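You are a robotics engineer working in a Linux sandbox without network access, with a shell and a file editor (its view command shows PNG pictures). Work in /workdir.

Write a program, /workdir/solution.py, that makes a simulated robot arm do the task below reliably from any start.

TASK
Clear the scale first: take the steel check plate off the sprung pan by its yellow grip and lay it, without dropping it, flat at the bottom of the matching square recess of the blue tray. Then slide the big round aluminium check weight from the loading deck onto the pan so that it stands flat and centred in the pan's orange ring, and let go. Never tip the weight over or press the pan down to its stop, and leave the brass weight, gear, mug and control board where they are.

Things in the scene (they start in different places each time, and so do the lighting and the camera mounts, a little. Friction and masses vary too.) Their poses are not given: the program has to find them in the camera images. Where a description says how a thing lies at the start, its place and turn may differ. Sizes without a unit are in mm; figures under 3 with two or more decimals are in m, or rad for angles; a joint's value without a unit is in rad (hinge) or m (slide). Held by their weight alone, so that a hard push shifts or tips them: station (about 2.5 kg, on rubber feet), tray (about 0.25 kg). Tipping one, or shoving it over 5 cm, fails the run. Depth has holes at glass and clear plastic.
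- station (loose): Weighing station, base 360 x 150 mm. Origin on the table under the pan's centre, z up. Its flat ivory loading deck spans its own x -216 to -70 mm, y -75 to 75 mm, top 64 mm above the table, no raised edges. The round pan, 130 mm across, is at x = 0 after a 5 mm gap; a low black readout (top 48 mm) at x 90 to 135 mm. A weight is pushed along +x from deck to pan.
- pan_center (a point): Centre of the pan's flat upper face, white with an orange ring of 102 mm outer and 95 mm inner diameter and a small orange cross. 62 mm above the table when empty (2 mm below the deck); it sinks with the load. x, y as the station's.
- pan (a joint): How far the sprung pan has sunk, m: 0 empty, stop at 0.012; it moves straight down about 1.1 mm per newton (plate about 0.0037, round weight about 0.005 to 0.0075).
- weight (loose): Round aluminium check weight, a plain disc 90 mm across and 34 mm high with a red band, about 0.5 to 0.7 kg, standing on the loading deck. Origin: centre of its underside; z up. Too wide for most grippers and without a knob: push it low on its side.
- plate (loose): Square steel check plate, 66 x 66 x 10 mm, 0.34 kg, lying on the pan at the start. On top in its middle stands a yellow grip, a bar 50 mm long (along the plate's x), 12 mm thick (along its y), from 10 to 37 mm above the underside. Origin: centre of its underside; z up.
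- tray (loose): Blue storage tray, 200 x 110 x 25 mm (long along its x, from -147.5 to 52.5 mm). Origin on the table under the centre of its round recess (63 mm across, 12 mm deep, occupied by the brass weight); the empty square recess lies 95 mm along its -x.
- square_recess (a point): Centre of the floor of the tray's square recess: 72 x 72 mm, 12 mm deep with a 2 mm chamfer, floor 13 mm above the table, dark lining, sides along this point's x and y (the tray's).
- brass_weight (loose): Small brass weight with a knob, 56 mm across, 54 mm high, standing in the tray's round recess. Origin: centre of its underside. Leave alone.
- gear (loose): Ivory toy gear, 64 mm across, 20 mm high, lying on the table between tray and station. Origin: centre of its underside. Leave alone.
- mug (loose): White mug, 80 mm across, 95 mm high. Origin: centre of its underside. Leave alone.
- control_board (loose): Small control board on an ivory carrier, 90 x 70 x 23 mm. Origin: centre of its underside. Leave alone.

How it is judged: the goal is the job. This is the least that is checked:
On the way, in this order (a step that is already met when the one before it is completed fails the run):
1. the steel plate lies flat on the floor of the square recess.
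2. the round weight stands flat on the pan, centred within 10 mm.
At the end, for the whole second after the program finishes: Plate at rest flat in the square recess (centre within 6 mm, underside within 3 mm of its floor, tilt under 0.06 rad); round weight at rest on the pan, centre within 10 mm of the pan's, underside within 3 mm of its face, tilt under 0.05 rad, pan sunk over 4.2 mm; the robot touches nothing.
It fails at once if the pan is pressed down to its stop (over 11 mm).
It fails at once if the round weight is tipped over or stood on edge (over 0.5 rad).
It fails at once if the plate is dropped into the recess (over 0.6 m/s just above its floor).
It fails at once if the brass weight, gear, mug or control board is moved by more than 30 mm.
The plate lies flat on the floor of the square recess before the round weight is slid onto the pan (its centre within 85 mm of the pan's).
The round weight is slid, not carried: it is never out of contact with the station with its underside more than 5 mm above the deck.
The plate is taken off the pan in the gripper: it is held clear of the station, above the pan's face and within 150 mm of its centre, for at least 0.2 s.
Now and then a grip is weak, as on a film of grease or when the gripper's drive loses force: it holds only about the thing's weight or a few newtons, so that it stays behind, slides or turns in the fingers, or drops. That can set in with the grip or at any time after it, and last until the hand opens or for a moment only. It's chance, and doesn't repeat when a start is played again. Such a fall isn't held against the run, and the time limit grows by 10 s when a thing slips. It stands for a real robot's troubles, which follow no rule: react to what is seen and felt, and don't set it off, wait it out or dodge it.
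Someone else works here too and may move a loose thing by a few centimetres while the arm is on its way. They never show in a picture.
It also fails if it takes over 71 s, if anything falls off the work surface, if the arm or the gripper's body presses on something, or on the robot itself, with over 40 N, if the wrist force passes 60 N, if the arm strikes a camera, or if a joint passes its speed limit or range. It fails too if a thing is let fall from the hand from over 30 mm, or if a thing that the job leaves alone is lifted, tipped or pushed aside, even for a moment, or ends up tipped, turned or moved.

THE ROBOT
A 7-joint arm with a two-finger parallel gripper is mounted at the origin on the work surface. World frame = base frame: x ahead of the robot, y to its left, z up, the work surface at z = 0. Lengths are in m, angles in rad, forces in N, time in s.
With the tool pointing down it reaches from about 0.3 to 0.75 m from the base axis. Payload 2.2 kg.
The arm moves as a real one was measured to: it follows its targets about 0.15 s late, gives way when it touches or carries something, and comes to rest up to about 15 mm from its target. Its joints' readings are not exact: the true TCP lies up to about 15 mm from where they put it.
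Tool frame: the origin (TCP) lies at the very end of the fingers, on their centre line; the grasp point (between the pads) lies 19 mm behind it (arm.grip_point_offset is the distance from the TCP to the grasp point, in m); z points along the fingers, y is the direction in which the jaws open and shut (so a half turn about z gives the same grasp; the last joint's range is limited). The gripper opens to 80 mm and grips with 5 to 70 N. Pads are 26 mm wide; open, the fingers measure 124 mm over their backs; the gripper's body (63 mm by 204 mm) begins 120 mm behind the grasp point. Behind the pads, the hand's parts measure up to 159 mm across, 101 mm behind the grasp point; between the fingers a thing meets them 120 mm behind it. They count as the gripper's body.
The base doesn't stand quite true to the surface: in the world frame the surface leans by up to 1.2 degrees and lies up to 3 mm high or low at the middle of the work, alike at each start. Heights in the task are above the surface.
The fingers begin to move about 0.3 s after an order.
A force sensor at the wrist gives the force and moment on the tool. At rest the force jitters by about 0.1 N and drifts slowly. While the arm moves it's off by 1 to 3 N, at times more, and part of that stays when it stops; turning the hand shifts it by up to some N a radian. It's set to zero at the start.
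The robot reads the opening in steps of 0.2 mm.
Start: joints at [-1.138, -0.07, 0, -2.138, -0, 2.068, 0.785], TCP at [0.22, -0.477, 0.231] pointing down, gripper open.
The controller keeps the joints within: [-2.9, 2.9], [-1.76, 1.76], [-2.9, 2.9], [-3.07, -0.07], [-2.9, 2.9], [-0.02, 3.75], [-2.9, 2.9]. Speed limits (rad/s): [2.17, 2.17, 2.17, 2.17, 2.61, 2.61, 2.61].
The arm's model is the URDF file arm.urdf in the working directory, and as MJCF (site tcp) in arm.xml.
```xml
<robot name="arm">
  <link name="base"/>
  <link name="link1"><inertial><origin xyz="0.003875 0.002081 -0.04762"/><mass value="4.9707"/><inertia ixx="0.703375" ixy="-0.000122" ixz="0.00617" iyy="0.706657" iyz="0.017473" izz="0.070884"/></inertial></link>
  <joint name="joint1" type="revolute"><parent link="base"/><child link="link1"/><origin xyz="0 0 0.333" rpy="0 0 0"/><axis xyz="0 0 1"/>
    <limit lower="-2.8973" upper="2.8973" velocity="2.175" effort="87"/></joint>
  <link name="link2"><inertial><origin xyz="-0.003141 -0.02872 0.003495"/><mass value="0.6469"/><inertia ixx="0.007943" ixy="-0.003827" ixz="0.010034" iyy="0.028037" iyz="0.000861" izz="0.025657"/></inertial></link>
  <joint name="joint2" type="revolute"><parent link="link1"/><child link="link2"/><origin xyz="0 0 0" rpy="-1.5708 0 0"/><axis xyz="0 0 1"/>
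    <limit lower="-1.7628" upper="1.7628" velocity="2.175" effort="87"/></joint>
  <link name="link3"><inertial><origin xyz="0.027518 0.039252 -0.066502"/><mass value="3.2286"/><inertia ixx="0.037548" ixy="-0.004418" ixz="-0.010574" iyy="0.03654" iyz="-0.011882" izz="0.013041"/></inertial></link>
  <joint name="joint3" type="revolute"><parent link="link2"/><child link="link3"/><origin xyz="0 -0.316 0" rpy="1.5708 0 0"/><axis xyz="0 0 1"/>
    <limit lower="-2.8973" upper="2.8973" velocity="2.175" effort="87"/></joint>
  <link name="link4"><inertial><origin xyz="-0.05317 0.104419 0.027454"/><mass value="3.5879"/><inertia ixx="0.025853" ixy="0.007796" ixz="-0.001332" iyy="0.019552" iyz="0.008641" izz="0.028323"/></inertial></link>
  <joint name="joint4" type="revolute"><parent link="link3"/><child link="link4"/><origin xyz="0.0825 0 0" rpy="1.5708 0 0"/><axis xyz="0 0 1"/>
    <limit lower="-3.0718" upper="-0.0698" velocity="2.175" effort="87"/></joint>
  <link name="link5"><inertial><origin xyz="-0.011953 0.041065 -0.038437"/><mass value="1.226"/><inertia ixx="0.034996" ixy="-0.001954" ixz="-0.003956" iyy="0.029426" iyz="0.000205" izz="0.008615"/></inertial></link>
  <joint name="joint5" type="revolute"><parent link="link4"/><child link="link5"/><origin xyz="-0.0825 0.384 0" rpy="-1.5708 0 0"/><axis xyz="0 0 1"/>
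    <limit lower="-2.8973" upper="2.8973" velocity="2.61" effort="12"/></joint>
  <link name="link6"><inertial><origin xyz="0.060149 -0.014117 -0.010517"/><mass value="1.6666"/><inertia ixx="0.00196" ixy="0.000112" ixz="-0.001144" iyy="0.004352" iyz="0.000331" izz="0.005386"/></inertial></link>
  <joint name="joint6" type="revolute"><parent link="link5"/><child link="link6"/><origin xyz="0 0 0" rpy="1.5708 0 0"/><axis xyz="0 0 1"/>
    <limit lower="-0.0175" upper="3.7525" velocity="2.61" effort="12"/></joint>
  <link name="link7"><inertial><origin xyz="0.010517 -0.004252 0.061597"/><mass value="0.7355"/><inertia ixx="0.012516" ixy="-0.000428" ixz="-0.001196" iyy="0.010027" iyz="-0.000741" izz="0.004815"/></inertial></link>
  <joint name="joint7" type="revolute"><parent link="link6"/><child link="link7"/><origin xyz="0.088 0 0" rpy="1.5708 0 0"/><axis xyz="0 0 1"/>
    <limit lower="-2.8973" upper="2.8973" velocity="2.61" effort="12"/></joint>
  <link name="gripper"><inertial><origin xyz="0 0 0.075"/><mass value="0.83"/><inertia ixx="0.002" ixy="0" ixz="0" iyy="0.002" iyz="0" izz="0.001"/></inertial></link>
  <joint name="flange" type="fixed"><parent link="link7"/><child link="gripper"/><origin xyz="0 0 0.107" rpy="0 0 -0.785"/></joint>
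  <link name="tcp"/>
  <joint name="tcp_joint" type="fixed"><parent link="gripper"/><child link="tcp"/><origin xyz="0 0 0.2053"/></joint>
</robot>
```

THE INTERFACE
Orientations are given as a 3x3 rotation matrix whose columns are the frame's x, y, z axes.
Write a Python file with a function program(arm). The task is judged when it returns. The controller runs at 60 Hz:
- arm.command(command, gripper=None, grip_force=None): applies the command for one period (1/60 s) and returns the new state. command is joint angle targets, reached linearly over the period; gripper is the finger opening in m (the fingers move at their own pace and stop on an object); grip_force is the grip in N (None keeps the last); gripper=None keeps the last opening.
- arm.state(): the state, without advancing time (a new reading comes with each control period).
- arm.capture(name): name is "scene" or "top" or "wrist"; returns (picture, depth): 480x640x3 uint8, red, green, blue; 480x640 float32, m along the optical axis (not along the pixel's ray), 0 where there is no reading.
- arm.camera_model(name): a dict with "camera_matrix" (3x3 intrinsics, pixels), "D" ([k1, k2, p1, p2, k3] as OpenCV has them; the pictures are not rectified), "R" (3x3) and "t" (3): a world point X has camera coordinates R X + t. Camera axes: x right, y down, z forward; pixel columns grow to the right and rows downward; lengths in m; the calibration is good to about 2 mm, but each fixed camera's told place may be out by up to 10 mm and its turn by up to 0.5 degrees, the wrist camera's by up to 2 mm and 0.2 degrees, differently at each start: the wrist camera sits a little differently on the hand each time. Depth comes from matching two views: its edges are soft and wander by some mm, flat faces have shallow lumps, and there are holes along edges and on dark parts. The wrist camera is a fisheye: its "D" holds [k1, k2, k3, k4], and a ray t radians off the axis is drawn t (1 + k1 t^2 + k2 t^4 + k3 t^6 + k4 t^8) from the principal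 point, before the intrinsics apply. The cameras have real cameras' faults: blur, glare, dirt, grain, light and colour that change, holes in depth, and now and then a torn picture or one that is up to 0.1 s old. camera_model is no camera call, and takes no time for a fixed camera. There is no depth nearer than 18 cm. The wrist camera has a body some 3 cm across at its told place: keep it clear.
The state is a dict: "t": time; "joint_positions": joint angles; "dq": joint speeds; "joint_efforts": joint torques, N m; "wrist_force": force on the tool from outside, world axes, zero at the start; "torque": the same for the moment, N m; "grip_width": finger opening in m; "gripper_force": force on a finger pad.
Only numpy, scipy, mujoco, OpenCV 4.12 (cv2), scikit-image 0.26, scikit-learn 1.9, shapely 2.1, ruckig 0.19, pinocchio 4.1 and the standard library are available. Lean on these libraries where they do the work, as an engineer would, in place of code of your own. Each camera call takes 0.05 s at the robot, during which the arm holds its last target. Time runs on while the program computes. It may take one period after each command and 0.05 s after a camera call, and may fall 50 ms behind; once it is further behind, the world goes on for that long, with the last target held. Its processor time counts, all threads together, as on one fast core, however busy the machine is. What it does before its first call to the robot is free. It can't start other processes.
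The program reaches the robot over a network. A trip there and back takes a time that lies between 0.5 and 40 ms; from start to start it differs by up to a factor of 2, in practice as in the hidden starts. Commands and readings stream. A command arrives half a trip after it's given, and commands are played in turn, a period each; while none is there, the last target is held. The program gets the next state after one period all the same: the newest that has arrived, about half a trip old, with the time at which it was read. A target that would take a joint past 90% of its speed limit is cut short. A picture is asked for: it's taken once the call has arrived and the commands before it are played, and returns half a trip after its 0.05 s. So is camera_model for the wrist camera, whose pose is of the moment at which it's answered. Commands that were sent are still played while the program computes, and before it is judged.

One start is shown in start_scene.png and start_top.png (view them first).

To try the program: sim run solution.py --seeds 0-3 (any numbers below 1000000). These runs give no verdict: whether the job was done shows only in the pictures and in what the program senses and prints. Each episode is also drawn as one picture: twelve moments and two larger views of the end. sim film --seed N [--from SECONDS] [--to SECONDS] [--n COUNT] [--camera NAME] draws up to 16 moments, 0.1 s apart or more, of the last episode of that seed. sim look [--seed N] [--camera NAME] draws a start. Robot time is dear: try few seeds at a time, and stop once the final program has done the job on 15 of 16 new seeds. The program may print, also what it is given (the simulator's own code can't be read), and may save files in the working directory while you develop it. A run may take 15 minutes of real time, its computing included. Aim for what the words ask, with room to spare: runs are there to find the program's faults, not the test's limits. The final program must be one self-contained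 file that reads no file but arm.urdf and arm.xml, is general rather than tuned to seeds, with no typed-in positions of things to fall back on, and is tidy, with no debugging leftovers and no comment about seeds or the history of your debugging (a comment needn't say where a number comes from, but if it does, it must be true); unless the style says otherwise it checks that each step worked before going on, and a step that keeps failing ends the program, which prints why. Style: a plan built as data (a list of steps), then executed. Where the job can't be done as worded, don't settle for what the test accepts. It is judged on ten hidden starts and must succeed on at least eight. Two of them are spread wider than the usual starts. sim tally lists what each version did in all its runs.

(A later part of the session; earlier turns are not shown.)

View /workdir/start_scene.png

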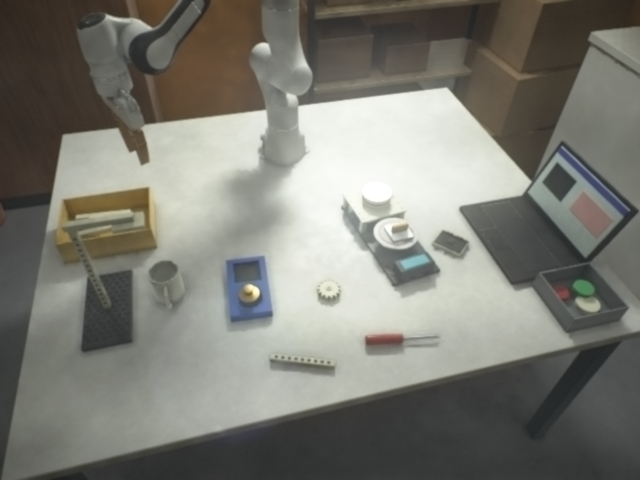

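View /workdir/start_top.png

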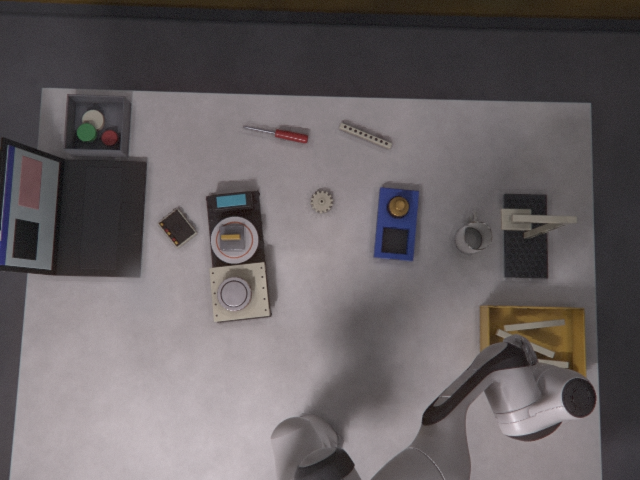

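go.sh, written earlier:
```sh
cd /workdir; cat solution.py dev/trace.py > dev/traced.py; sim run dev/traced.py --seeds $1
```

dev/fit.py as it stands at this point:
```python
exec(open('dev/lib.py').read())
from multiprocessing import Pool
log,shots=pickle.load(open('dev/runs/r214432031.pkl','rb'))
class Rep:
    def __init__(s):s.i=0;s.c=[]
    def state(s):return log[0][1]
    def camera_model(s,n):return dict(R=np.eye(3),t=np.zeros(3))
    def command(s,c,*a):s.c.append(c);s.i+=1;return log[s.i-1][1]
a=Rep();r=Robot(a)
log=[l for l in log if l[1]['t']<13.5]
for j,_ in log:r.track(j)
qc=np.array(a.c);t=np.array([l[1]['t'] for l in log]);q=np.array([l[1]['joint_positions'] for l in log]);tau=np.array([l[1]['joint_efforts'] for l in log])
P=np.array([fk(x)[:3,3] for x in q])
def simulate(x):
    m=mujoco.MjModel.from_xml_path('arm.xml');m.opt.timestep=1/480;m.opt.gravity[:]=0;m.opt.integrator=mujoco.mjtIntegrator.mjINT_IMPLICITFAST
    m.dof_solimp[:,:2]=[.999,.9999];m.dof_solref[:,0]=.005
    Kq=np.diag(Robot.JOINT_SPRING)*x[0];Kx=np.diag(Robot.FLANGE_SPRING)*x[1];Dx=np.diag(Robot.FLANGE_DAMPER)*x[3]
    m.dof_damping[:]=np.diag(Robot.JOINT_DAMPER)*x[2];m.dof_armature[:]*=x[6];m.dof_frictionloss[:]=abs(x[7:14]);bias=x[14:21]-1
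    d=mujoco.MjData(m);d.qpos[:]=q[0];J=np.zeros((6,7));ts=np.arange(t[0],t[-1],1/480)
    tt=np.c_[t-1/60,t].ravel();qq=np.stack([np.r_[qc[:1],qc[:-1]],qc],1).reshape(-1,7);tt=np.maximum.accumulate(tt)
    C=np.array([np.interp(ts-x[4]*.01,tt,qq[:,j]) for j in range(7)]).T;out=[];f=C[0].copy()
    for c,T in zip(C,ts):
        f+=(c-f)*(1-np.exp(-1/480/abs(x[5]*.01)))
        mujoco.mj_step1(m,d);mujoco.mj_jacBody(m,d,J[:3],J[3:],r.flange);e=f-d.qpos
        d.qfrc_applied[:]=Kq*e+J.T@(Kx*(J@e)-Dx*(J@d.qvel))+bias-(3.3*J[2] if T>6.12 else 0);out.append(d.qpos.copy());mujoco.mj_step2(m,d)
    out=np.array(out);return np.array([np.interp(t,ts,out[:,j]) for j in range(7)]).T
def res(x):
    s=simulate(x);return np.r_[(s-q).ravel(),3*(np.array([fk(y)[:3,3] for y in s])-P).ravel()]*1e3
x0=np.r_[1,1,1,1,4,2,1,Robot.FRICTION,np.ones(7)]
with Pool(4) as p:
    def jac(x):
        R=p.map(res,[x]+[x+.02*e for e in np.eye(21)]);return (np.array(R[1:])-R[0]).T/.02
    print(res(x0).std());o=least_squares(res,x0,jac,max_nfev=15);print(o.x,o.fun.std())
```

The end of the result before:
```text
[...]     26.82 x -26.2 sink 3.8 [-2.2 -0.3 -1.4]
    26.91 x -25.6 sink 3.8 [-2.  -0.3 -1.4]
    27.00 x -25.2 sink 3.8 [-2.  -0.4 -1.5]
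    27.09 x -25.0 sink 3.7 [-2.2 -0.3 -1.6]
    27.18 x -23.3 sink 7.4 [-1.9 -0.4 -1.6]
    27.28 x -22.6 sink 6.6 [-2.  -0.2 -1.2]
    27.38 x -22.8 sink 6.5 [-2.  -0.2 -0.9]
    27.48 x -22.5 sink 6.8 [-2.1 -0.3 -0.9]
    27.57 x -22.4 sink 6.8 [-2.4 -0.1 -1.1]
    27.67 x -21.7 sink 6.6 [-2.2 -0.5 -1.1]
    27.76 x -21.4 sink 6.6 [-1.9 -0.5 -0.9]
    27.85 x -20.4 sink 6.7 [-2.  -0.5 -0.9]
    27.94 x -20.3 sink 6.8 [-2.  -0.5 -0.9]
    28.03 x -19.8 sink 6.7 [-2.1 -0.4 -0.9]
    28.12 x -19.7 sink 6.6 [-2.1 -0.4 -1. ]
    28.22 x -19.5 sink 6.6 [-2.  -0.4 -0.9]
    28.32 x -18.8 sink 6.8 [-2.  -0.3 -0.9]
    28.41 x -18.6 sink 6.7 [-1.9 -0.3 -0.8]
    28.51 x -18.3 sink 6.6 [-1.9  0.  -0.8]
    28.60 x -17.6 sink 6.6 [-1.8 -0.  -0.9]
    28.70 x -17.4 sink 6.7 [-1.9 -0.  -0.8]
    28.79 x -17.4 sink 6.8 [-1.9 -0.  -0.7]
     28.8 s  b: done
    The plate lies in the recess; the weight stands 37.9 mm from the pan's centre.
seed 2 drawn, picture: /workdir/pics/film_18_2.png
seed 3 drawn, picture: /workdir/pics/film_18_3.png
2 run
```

```bash
cd /workdir; rm dev/runs/*; sh dev/go.sh 4-11 | grep -v ': done'
```

```text
seed 4: ran (32.72 s, 0.23 s of it while the program computed)
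  peaks (forces smoothed over 0.04 s; joint_speed as a share of its limit): {'wrist_N': 6.64, 'joint_speed': 0.57}
  printed:
    The plate lies in the recess; the weight stands 0.3 mm from the pan's centre.
    dev/runs/r214966485
seed 5: ran (31.62 s, 0.23 s of it while the program computed)
  peaks (forces smoothed over 0.04 s; joint_speed as a share of its limit): {'wrist_N': 5.16, 'joint_speed': 0.55}
  printed:
    The plate lies in the recess; the weight stands 1.0 mm from the pan's centre.
    dev/runs/r214965448
seed 6: ran (33.42 s, 0.23 s of it while the program computed)
  peaks (forces smoothed over 0.04 s; joint_speed as a share of its limit): {'wrist_N': 7.37, 'joint_speed': 0.59}
  printed:
    The plate lies in the recess; the weight stands 1.8 mm from the pan's centre.
    dev/runs/r214967685
seed 7: ran (29.97 s, 0.22 s of it while the program computed)
  peaks (forces smoothed over 0.04 s; joint_speed as a share of its limit): {'wrist_N': 7.04, 'joint_speed': 0.51}
  printed:
    The plate lies in the recess; the weight stands 0.9 mm from the pan's centre.
    dev/runs/r214965337
seed 8: ran (31.48 s, 0.22 s of it while the program computed)
  peaks (forces smoothed over 0.04 s; joint_speed as a share of its limit): {'wrist_N': 5.73, 'joint_speed': 0.76}
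  printed:
    The plate lies in the recess; the weight stands 0.4 mm from the pan's centre.
    dev/runs/r214998292
seed 9: ran (31.32 s, 0.23 s of it while the program computed)
  peaks (forces smoothed over 0.04 s; joint_speed as a share of its limit): {'wrist_N': 5.41, 'joint_speed': 0.58}
  printed:
    The plate lies in the recess; the weight stands 0.7 mm from the pan's centre.
    dev/runs/r214998286
seed 10: ran (34.03 s, 0.23 s of it while the program computed)
  peaks (forces smoothed over 0.04 s; joint_speed as a share of its limit): {'wrist_N': 5.81, 'joint_speed': 0.53}
  printed:
    The plate lies in the recess; the weight stands 1.2 mm from the pan's centre.
    dev/runs/r215002178
seed 11: ran (33.28 s, 0.22 s of it while the program computed)
  peaks (forces smoothed over 0.04 s; joint_speed as a share of its limit): {'wrist_N': 6.39, 'joint_speed': 0.64}
  printed:
    The plate lies in the recess; the weight stands 0.8 mm from the pan's centre.
    dev/runs/r215003291
seed 4 drawn, picture: /workdir/pics/film_26_4.png
seed 5 drawn, picture: /workdir/pics/film_26_5.png
seed 6 drawn, picture: /workdir/pics/film_26_6.png
seed 7 drawn, picture: /workdir/pics/film_26_7.png
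seed 8 drawn, picture: /workdir/pics/film_26_8.png
seed 9 drawn, picture: /workdir/pics/film_26_9.png
seed 10 drawn, picture: /workdir/pics/film_26_10.png
seed 11 drawn, picture: /workdir/pics/film_26_11.png
8 run
```

```bash
cd /workdir; for f in dev/runs/*.txt; do echo $f; sed -n '1,/seat plate: done/p' $f | grep look | cut -c1-130;  sed -n '/find weight/,$p' $f | grep look | head -2; done; python3 - <<'E'
exec(open('dev/lib.py').read())
ims=[]
for n in sorted(glob.glob('dev/runs/*.pkl')):
    log,shots=load(n[-9:-4]);v=V(shots[0]);st=v.search(STATION,shift(.5),.45,np.pi);print(n,sh(np.eye(4),st),sh(np.eye(4),v.search(TRAY,shift(.5),.45,np.pi)),sh(st,V(shots[1]).find(STATION,st)))
    ims.append(shots[-1][2])
cv2.imwrite('dev/b.png',cv2.resize(np.vstack([np.hstack(ims[:4]),np.hstack(ims[4:])]),None,fx=.75,fy=.75)[...,::-1])
E
```

View /workdir/dev/b.png

View /workdir/pics/film_26_8.png

```text
dev/runs/r214965337.txt
  2.6  look#1 x1 p/hand [  67.2   -6.8 -100.1] y0.569 t0.024 p/tray [  58.5 -263.6   56.5] y0.205 t0.023 gw 43.9 gf 0.0
  3.8  look#2 x1 p/hand [ -2.8   0.1 -57.9] y0.001 t0.001 p/tray [  56.2 -264.2   55.5] y0.209 t0.024 gw 43.9 gf 0.0
  5.5  look#3 x1 p/hand [ -0.2  -0.4 -15. ] y-0.000 t0.001 p/tray [  56.2 -264.2   55.5] y0.209 t0.024 gw 43.9 gf 0.0
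  7.3  look#4 x1 p/hand [  1.1   2.2 -15. ] y0.008 t0.000 p/tray [  55.8 -261.5   77.7] y0.217 t0.024 gw 9.9 gf 40.0
  9.1  look#5 x1 p/hand [  1.1   2.1 -15. ] y-0.005 t0.000 p/tray [-10.3  -4.   61.9] y0.021 t0.018 gw 9.9 gf 40.0
 10.2  look#6 x1 p/hand [  1.2   2.1 -15. ] y0.010 t0.000 p/tray [ 0.6 -0.3 18.8] y0.008 t0.001 gw 9.9 gf 40.0
 11.6  look#7 x1 p/hand [  0.7   2.  -15. ] y0.010 t0.001 p/tray [ 2.4 -0.1 -0.2] y-0.001 t0.001 gw 9.9 gf 40.0
 18.3  look#10 x1 w/hand [ 61.1   2.2 -52.7] y-0.055 t0.004 w/st [-142.2   -8.6   64.6] hand/st z 117.2 gw 46.0 gf 0.0
 19.7  look#11 x1 w/hand [ 62.7   1.5 -15.4] y-0.060 t0.001 w/st [-141.7   -9.2   58.4] hand/st z 73.8 gw 46.0 gf 0.0
dev/runs/r214965448.txt
  2.2  look#1 x1 p/hand [ 82.3  11.1 -99.4] y0.218 t0.031 p/tray [ 210.8 -498.2   57.2] y0.120 t0.030 gw 43.9 gf 0.0
  3.5  look#2 x1 p/hand [ -0.2  -0.3 -57.7] y-0.021 t0.001 p/tray [ 211.1 -498.2   56.1] y0.101 t0.030 gw 43.9 gf 0.0
  5.2  look#3 x1 p/hand [ -0.   -0.3 -15.1] y0.000 t0.001 p/tray [ 211.1 -498.2   56.1] y0.101 t0.030 gw 43.9 gf 0.0
  7.0  look#4 x1 p/hand [  0.6   1.8 -15.3] y-0.014 t0.000 p/tray [ 210.3 -496.1   78. ] y0.087 t0.029 gw 9.9 gf 40.0
 10.4  look#5 x1 p/hand [  0.4   2.  -15.3] y-0.004 t0.000 p/tray [-7.4  0.6 54.7] y1.483 t0.029 gw 9.9 gf 40.0
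 11.5  look#6 x1 p/hand [  0.4   1.6 -15.3] y-0.009 t0.000 p/tray [ 0.6  0.5 19. ] y1.565 t0.005 gw 9.9 gf 40.0
 12.8  look#7 x1 p/hand [  0.1   1.9 -15.3] y-0.009 t0.001 p/tray [ 1.   0.4 -0.2] y1.566 t0.004 gw 9.9 gf 40.0
 20.3  look#10 x1 w/hand [ 60.6   2.4 -53.6] y0.055 t0.004 w/st [-121.8    6.8   64.5] hand/st z 117.9 gw 46.0 gf 0.0
 21.6  look#11 x1 w/hand [ 63.    0.9 -15.5] y0.058 t0.000 w/st [-121.2    6.2   58.6] hand/st z 74.2 gw 46.0 gf 0.0
dev/runs/r214966485.txt
  3.3  look#1 x1 p/hand [ 75.  -14.9 -97.3] y-0.706 t0.032 p/tray [141.6 214.8  59.5] y-0.248 t0.031 gw 43.9 gf 0.0
  4.7  look#2 x1 p/hand [  1.2  -1.1 -58. ] y-0.002 t0.000 p/tray [142.4 213.4  58.4] y-0.251 t0.031 gw 43.9 gf 0.0
  6.3  look#3 x1 p/hand [  0.3  -0.2 -15.2] y-0.001 t0.001 p/tray [142.4 213.4  58.4] y-0.251 t0.031 gw 43.9 gf 0.0
  8.5  look#4 x1 p/hand [ -0.1   1.7 -15.2] y0.001 t0.000 p/tray [140.5 214.8 138.2] y-0.249 t0.032 gw 9.9 gf 40.0
 10.7  look#5 x1 p/hand [  0.    1.5 -15.1] y0.024 t0.000 p/tray [-16.9   3.8 125.5] y-0.051 t0.026 gw 9.9 gf 40.0
 12.4  look#6 x1 p/hand [ -0.5   1.6 -15.1] y0.013 t0.000 p/tray [ 1.7 -1.5 19.4] y-0.019 t0.000 gw 9.9 gf 40.0
 13.2  look#7 x1 p/hand [ -0.4   1.7 -15.1] y0.001 t0.000 p/tray [-0.2  0.1 19.1] y-0.012 t0.001 gw 9.9 gf 40.0
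 14.5  look#8 x1 p/hand [ -0.9   1.7 -15.1] y0.000 t0.001 p/tray [ 2.2  0.3 -0.1] y-0.010 t0.001 gw 9.9 gf 40.0
 21.2  look#11 x1 w/hand [ 63.4   4.4 -51.2] y0.131 t0.004 w/st [-139.1   17.5   64.6] hand/st z 115.9 gw 46.0 gf 0.0
 22.5  look#12 x1 w/hand [ 61.3   0.3 -15.8] y0.130 t0.001 w/st [-139.3   17.3   58.3] hand/st z 74.1 gw 46.0 gf 0.0
dev/runs/r214967685.txt
  3.4  look#1 x1 p/hand [  88.3   -2.5 -107.4] y-0.978 t0.025 p/tray [131.8 360.1  49.3] y-0.554 t0.025 gw 43.9 gf 0.0
  5.1  look#2 x1 p/hand [  1.9   0.4 -58.1] y-0.003 t0.002 p/tray [133.5 359.   48.1] y-0.560 t0.025 gw 43.9 gf 0.0
  6.8  look#3 x1 p/hand [  0.3  -0.2 -15. ] y-0.001 t0.001 p/tray [133.5 359.   48.1] y-0.560 t0.025 gw 43.9 gf 0.0
  8.6  look#4 x1 p/hand [ -0.8   1.  -15. ] y-0.000 t0.000 p/tray [132.1 359.9  70. ] y-0.559 t0.023 gw 9.7 gf 40.0
 11.1  look#5 x1 p/hand [ -0.5   1.  -15. ] y0.012 t0.000 p/tray [-8.8 -4.3 69.1] y0.040 t0.018 gw 9.7 gf 40.0
 12.3  look#6 x1 p/hand [ -0.7   0.9 -15. ] y0.005 t0.000 p/tray [ 0.4 -2.  18.7] y-0.010 t0.003 gw 9.7 gf 40.0
 13.1  look#7 x1 p/hand [ -0.4   1.2 -15. ] y-0.010 t0.000 p/tray [ 0.6 -0.2 18.4] y-0.013 t0.003 gw 9.7 gf 40.0
 14.4  look#8 x1 p/hand [ -0.9   1.3 -15.1] y-0.011 t0.002 p/tray [ 1.5 -1.1 -0.2] y-0.005 t0.001 gw 9.7 gf 40.0
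 21.4  look#11 x1 w/hand [ 62.    4.8 -51. ] y0.009 t0.006 w/st [-148.9    0.7   64.6] hand/st z 115.6 gw 46.0 gf 0.0
 22.7  look#12 x1 w/hand [ 60.8   0.8 -15.6] y0.003 t0.004 w/st [-1.487e+02  1.000e-01  5.840e+01] hand/st z 73.9 gw 46.0 gf 0.0
dev/runs/r214998286.txt
  2.2  look#1 x1 p/hand [  71.1  -11.2 -106.4] y-0.374 t0.031 p/tray [-136.6 -413.9   50.4] y-0.995 t0.029 gw 43.9 gf 0.0
  3.5  look#2 x1 p/hand [  0.4  -0.9 -58.4] y0.016 t0.001 p/tray [-137.2 -414.6   48.8] y-0.980 t0.029 gw 43.9 gf 0.0
  5.2  look#3 x1 p/hand [  0.2  -0.3 -15.2] y-0.000 t0.000 p/tray [-137.2 -414.6   48.8] y-0.980 t0.029 gw 43.9 gf 0.0
  7.0  look#4 x1 p/hand [ -0.6   1.2 -15.4] y-0.007 t0.000 p/tray [-137.3 -412.8   70.8] y-0.986 t0.029 gw 9.7 gf 40.0
  9.8  look#5 x1 p/hand [ -0.4   1.1 -15.5] y-0.005 t0.000 p/tray [-1.4  5.4 57.8] y-0.017 t0.029 gw 9.7 gf 40.0
 10.9  look#6 x1 p/hand [ -0.7   1.  -15.5] y-0.002 t0.000 p/tray [-0.  -0.4 19.1] y0.000 t0.005 gw 9.7 gf 40.0
 12.4  look#7 x1 p/hand [ -0.8   1.  -15.5] y-0.002 t0.000 p/tray [ 2.3 -0.2 -0.1] y-0.005 t0.003 gw 9.7 gf 40.0
 19.5  look#10 x1 w/hand [ 57.3   2.1 -55.5] y0.000 t0.007 w/st [-143.1   -0.8   64.4] hand/st z 119.4 gw 46.0 gf 0.0
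 20.9  look#11 x1 w/hand [ 62.9   1.  -15.7] y-0.000 t0.001 w/st [-143.    -1.2   58.8] hand/st z 74.5 gw 46.0 gf 0.0
dev/runs/r214998292.txt
  3.2  look#1 x1 p/hand [  69.9   -2.7 -105.2] y-1.533 t0.031 p/tray [ -8.3 295.5  51.6] y-1.199 t0.030 gw 43.9 gf 0.0
  5.6  look#2 x1 p/hand [  1.7   2.9 -57.9] y-0.009 t0.003 p/tray [ -5.3 294.8  50.7] y-1.206 t0.026 gw 43.9 gf 0.0
  7.3  look#3 x1 p/hand [ -0.1  -0.1 -15.1] y-0.002 t0.001 p/tray [ -5.3 294.8  50.7] y-1.206 t0.026 gw 43.9 gf 0.0
  9.1  look#4 x1 p/hand [ -0.7   2.5 -15.2] y-0.019 t0.000 p/tray [ -4.1 295.9  72.6] y-1.223 t0.026 gw 9.9 gf 40.0
 11.1  look#5 x1 p/hand [ -1.    2.5 -15.2] y-0.010 t0.000 p/tray [-5.9 -0.8 71.9] y0.019 t0.026 gw 9.9 gf 40.0
 12.3  look#6 x1 p/hand [ -0.9   2.4 -15.2] y-0.011 t0.000 p/tray [ 0.5 -0.7 18.8] y-0.009 t0.003 gw 9.9 gf 40.0
 13.6  look#7 x1 p/hand [ -1.4   2.5 -15.2] y-0.012 t0.001 p/tray [ 1.4 -0.6 -0.1] y-0.006 t0.002 gw 9.9 gf 40.0
 20.3  look#10 x1 w/hand [ 61.9   3.5 -51.9] y0.037 t0.004 w/st [-118.7    3.8   64.6] hand/st z 116.4 gw 46.0 gf 0.0
 21.6  look#11 x1 w/hand [ 61.2   1.1 -15.8] y0.032 t0.001 w/st [-119.3    3.3   58.4] hand/st z 74.2 gw 46.0 gf 0.0
dev/runs/r215002178.txt
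  3.1  look#1 x1 p/hand [  70.3   -1.  -109.8] y1.450 t0.034 p/tray [146.5 236.   46.9] y1.417 t0.033 gw 43.9 gf 0.0
  5.4  look#2 x1 p/hand [ -3.7   2.3 -58.2] y-0.006 t0.001 p/tray [143.9 232.7  45.8] y1.412 t0.032 gw 43.9 gf 0.0
  6.2  look#3 x1 p/hand [ -0.1  -0.1 -56.8] y0.006 t0.000 p/tray [143.8 232.4  45.8] y1.419 t0.032 gw 43.9 gf 0.0
  7.8  look#4 x1 p/hand [ -0.4  -0.  -14.9] y0.002 t0.000 p/tray [143.8 232.4  45.8] y1.419 t0.032 gw 43.9 gf 0.0
  9.8  look#5 x1 p/hand [  1.7   3.2 -15.2] y0.008 t0.000 p/tray [139.8 235.2  98.2] y1.427 t0.033 gw 9.9 gf 40.0
 12.1  look#6 x1 p/hand [  2.    3.  -15.1] y-0.004 t0.000 p/tray [ -5.3  15.5 102.2] y-0.091 t0.030 gw 9.9 gf 40.0
 13.5  look#7 x1 p/hand [  1.7   3.2 -15.1] y-0.004 t0.000 p/tray [ 0.6 -1.5 19.5] y-0.004 t0.002 gw 9.9 gf 40.0
 14.3  look#8 x1 p/hand [  1.8   3.2 -15.1] y-0.004 t0.000 p/tray [-0.2  0.1 18.8] y0.002 t0.002 gw 9.9 gf 40.0
 15.6  look#9 x1 p/hand [  1.4   3.4 -15.2] y-0.004 t0.001 p/tray [ 1.4 -0.2 -0.1] y-0.007 t0.001 gw 9.9 gf 40.0
 22.4  look#12 x1 w/hand [ 63.4   4.3 -52.3] y0.122 t0.004 w/st [-123.4   14.2   64.4] hand/st z 116.8 gw 46.0 gf 0.0
 23.8  look#13 x1 w/hand [ 61.6   0.5 -15.6] y0.119 t0.002 w/st [-123.4   13.6   58.7] hand/st z 74.2 gw 46.0 gf 0.0
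dev/runs/r215003291.txt
  3.5  look#1 x1 p/hand [ 67.1 -16.3 -97.4] y-0.536 t0.034 p/tray [-82.7 335.5  59.3] y0.190 t0.033 gw 43.9 gf 0.0
  4.7  look#2 x1 p/hand [ -0.4   0.1 -58. ] y-0.004 t0.001 p/tray [-83.1 335.5  57.9] y0.184 t0.031 gw 43.9 gf 0.0
  6.4  look#3 x1 p/hand [  0.1  -0.2 -15. ] y-0.001 t0.001 p/tray [-83.1 335.5  57.9] y0.184 t0.031 gw 43.9 gf 0.0
  8.2  look#4 x1 p/hand [ -0.    1.  -15.1] y-0.006 t0.000 p/tray [-84.3 335.7  80.1] y0.178 t0.030 gw 9.9 gf 40.0
 10.6  look#5 x1 p/hand [  0.3   1.1 -15.1] y-0.004 t0.000 p/tray [-21.3  -1.5  72.2] y-0.044 t0.027 gw 9.9 gf 40.0
 11.8  look#6 x1 p/hand [ -0.7   1.1 -15.1] y-0.004 t0.000 p/tray [-0.1 -0.5 19. ] y-0.008 t0.002 gw 9.9 gf 40.0
 13.2  look#7 x1 p/hand [ -1.1   1.1 -15.1] y-0.004 t0.001 p/tray [ 1.  -0.1 -0.2] y-0.005 t0.001 gw 9.9 gf 40.0
 20.6  look#10 x1 w/hand [ 61.9   5.8 -52.1] y0.121 t0.005 w/st [-131.1   15.3   64.5] hand/st z 116.4 gw 46.0 gf 0.0
 21.9  look#11 x1 w/hand [ 60.9  -0.4 -15.7] y0.118 t0.002 w/st [-131.4   14.7   58.5] hand/st z 74.1 gw 46.0 gf 0.0
dev/runs/r214965337.pkl [564.2 -60.8  -7.1] y-0.142 t0.018 [451.6 172.9   3.1] y0.258 t0.018 [ 9.7 -6.9 11.3] y0.005 t0.023
dev/runs/r214965448.pkl [ 554.1 -260.8   -5.2] y-0.142 t0.020 [547.8 280.9   0.3] y-0.342 t0.020 [15.5 -6.1 12.4] y0.036 t0.030
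dev/runs/r214966485.pkl [642.6 141.7 -15.8] y-0.242 t0.021 [471.4 -43.6   2.5] y-0.242 t0.021 [17.6 -3.1 14.1] y0.015 t0.031
dev/runs/r214967685.pkl [565.  226.9  -2.5] y-0.042 t0.025 [ 445.2 -117.6   19.4] y-0.042 t0.025 [16.9  2.6  3.8] y-0.010 t0.025
dev/runs/r214998286.pkl [ 564.1 -213.1    3.5] y0.158 t0.021 [596.7 208.    9.3] y0.258 t0.021 [ -1.9 -15.5   5.1] y0.035 t0.029
dev/runs/r214998292.pkl [569.  171.8  -5.8] y0.158 t0.021 [ 575.2 -122.9   11.8] y-0.042 t0.021 [8.9 2.3 6.5] y0.034 t0.030
dev/runs/r215002178.pkl [617.8  76.9  -0.4] y-0.242 t0.017 [ 515.8 -182.4   16.3] y0.158 t0.017 [13.  -2.3  2. ] y0.060 t0.033
dev/runs/r215003291.pkl [507.6 266.8 -14.2] y-0.242 t0.022 [521.4 -88.6   3.9] y-0.242 t0.022 [23.3  1.8 14.3] y-0.013 t0.032
```

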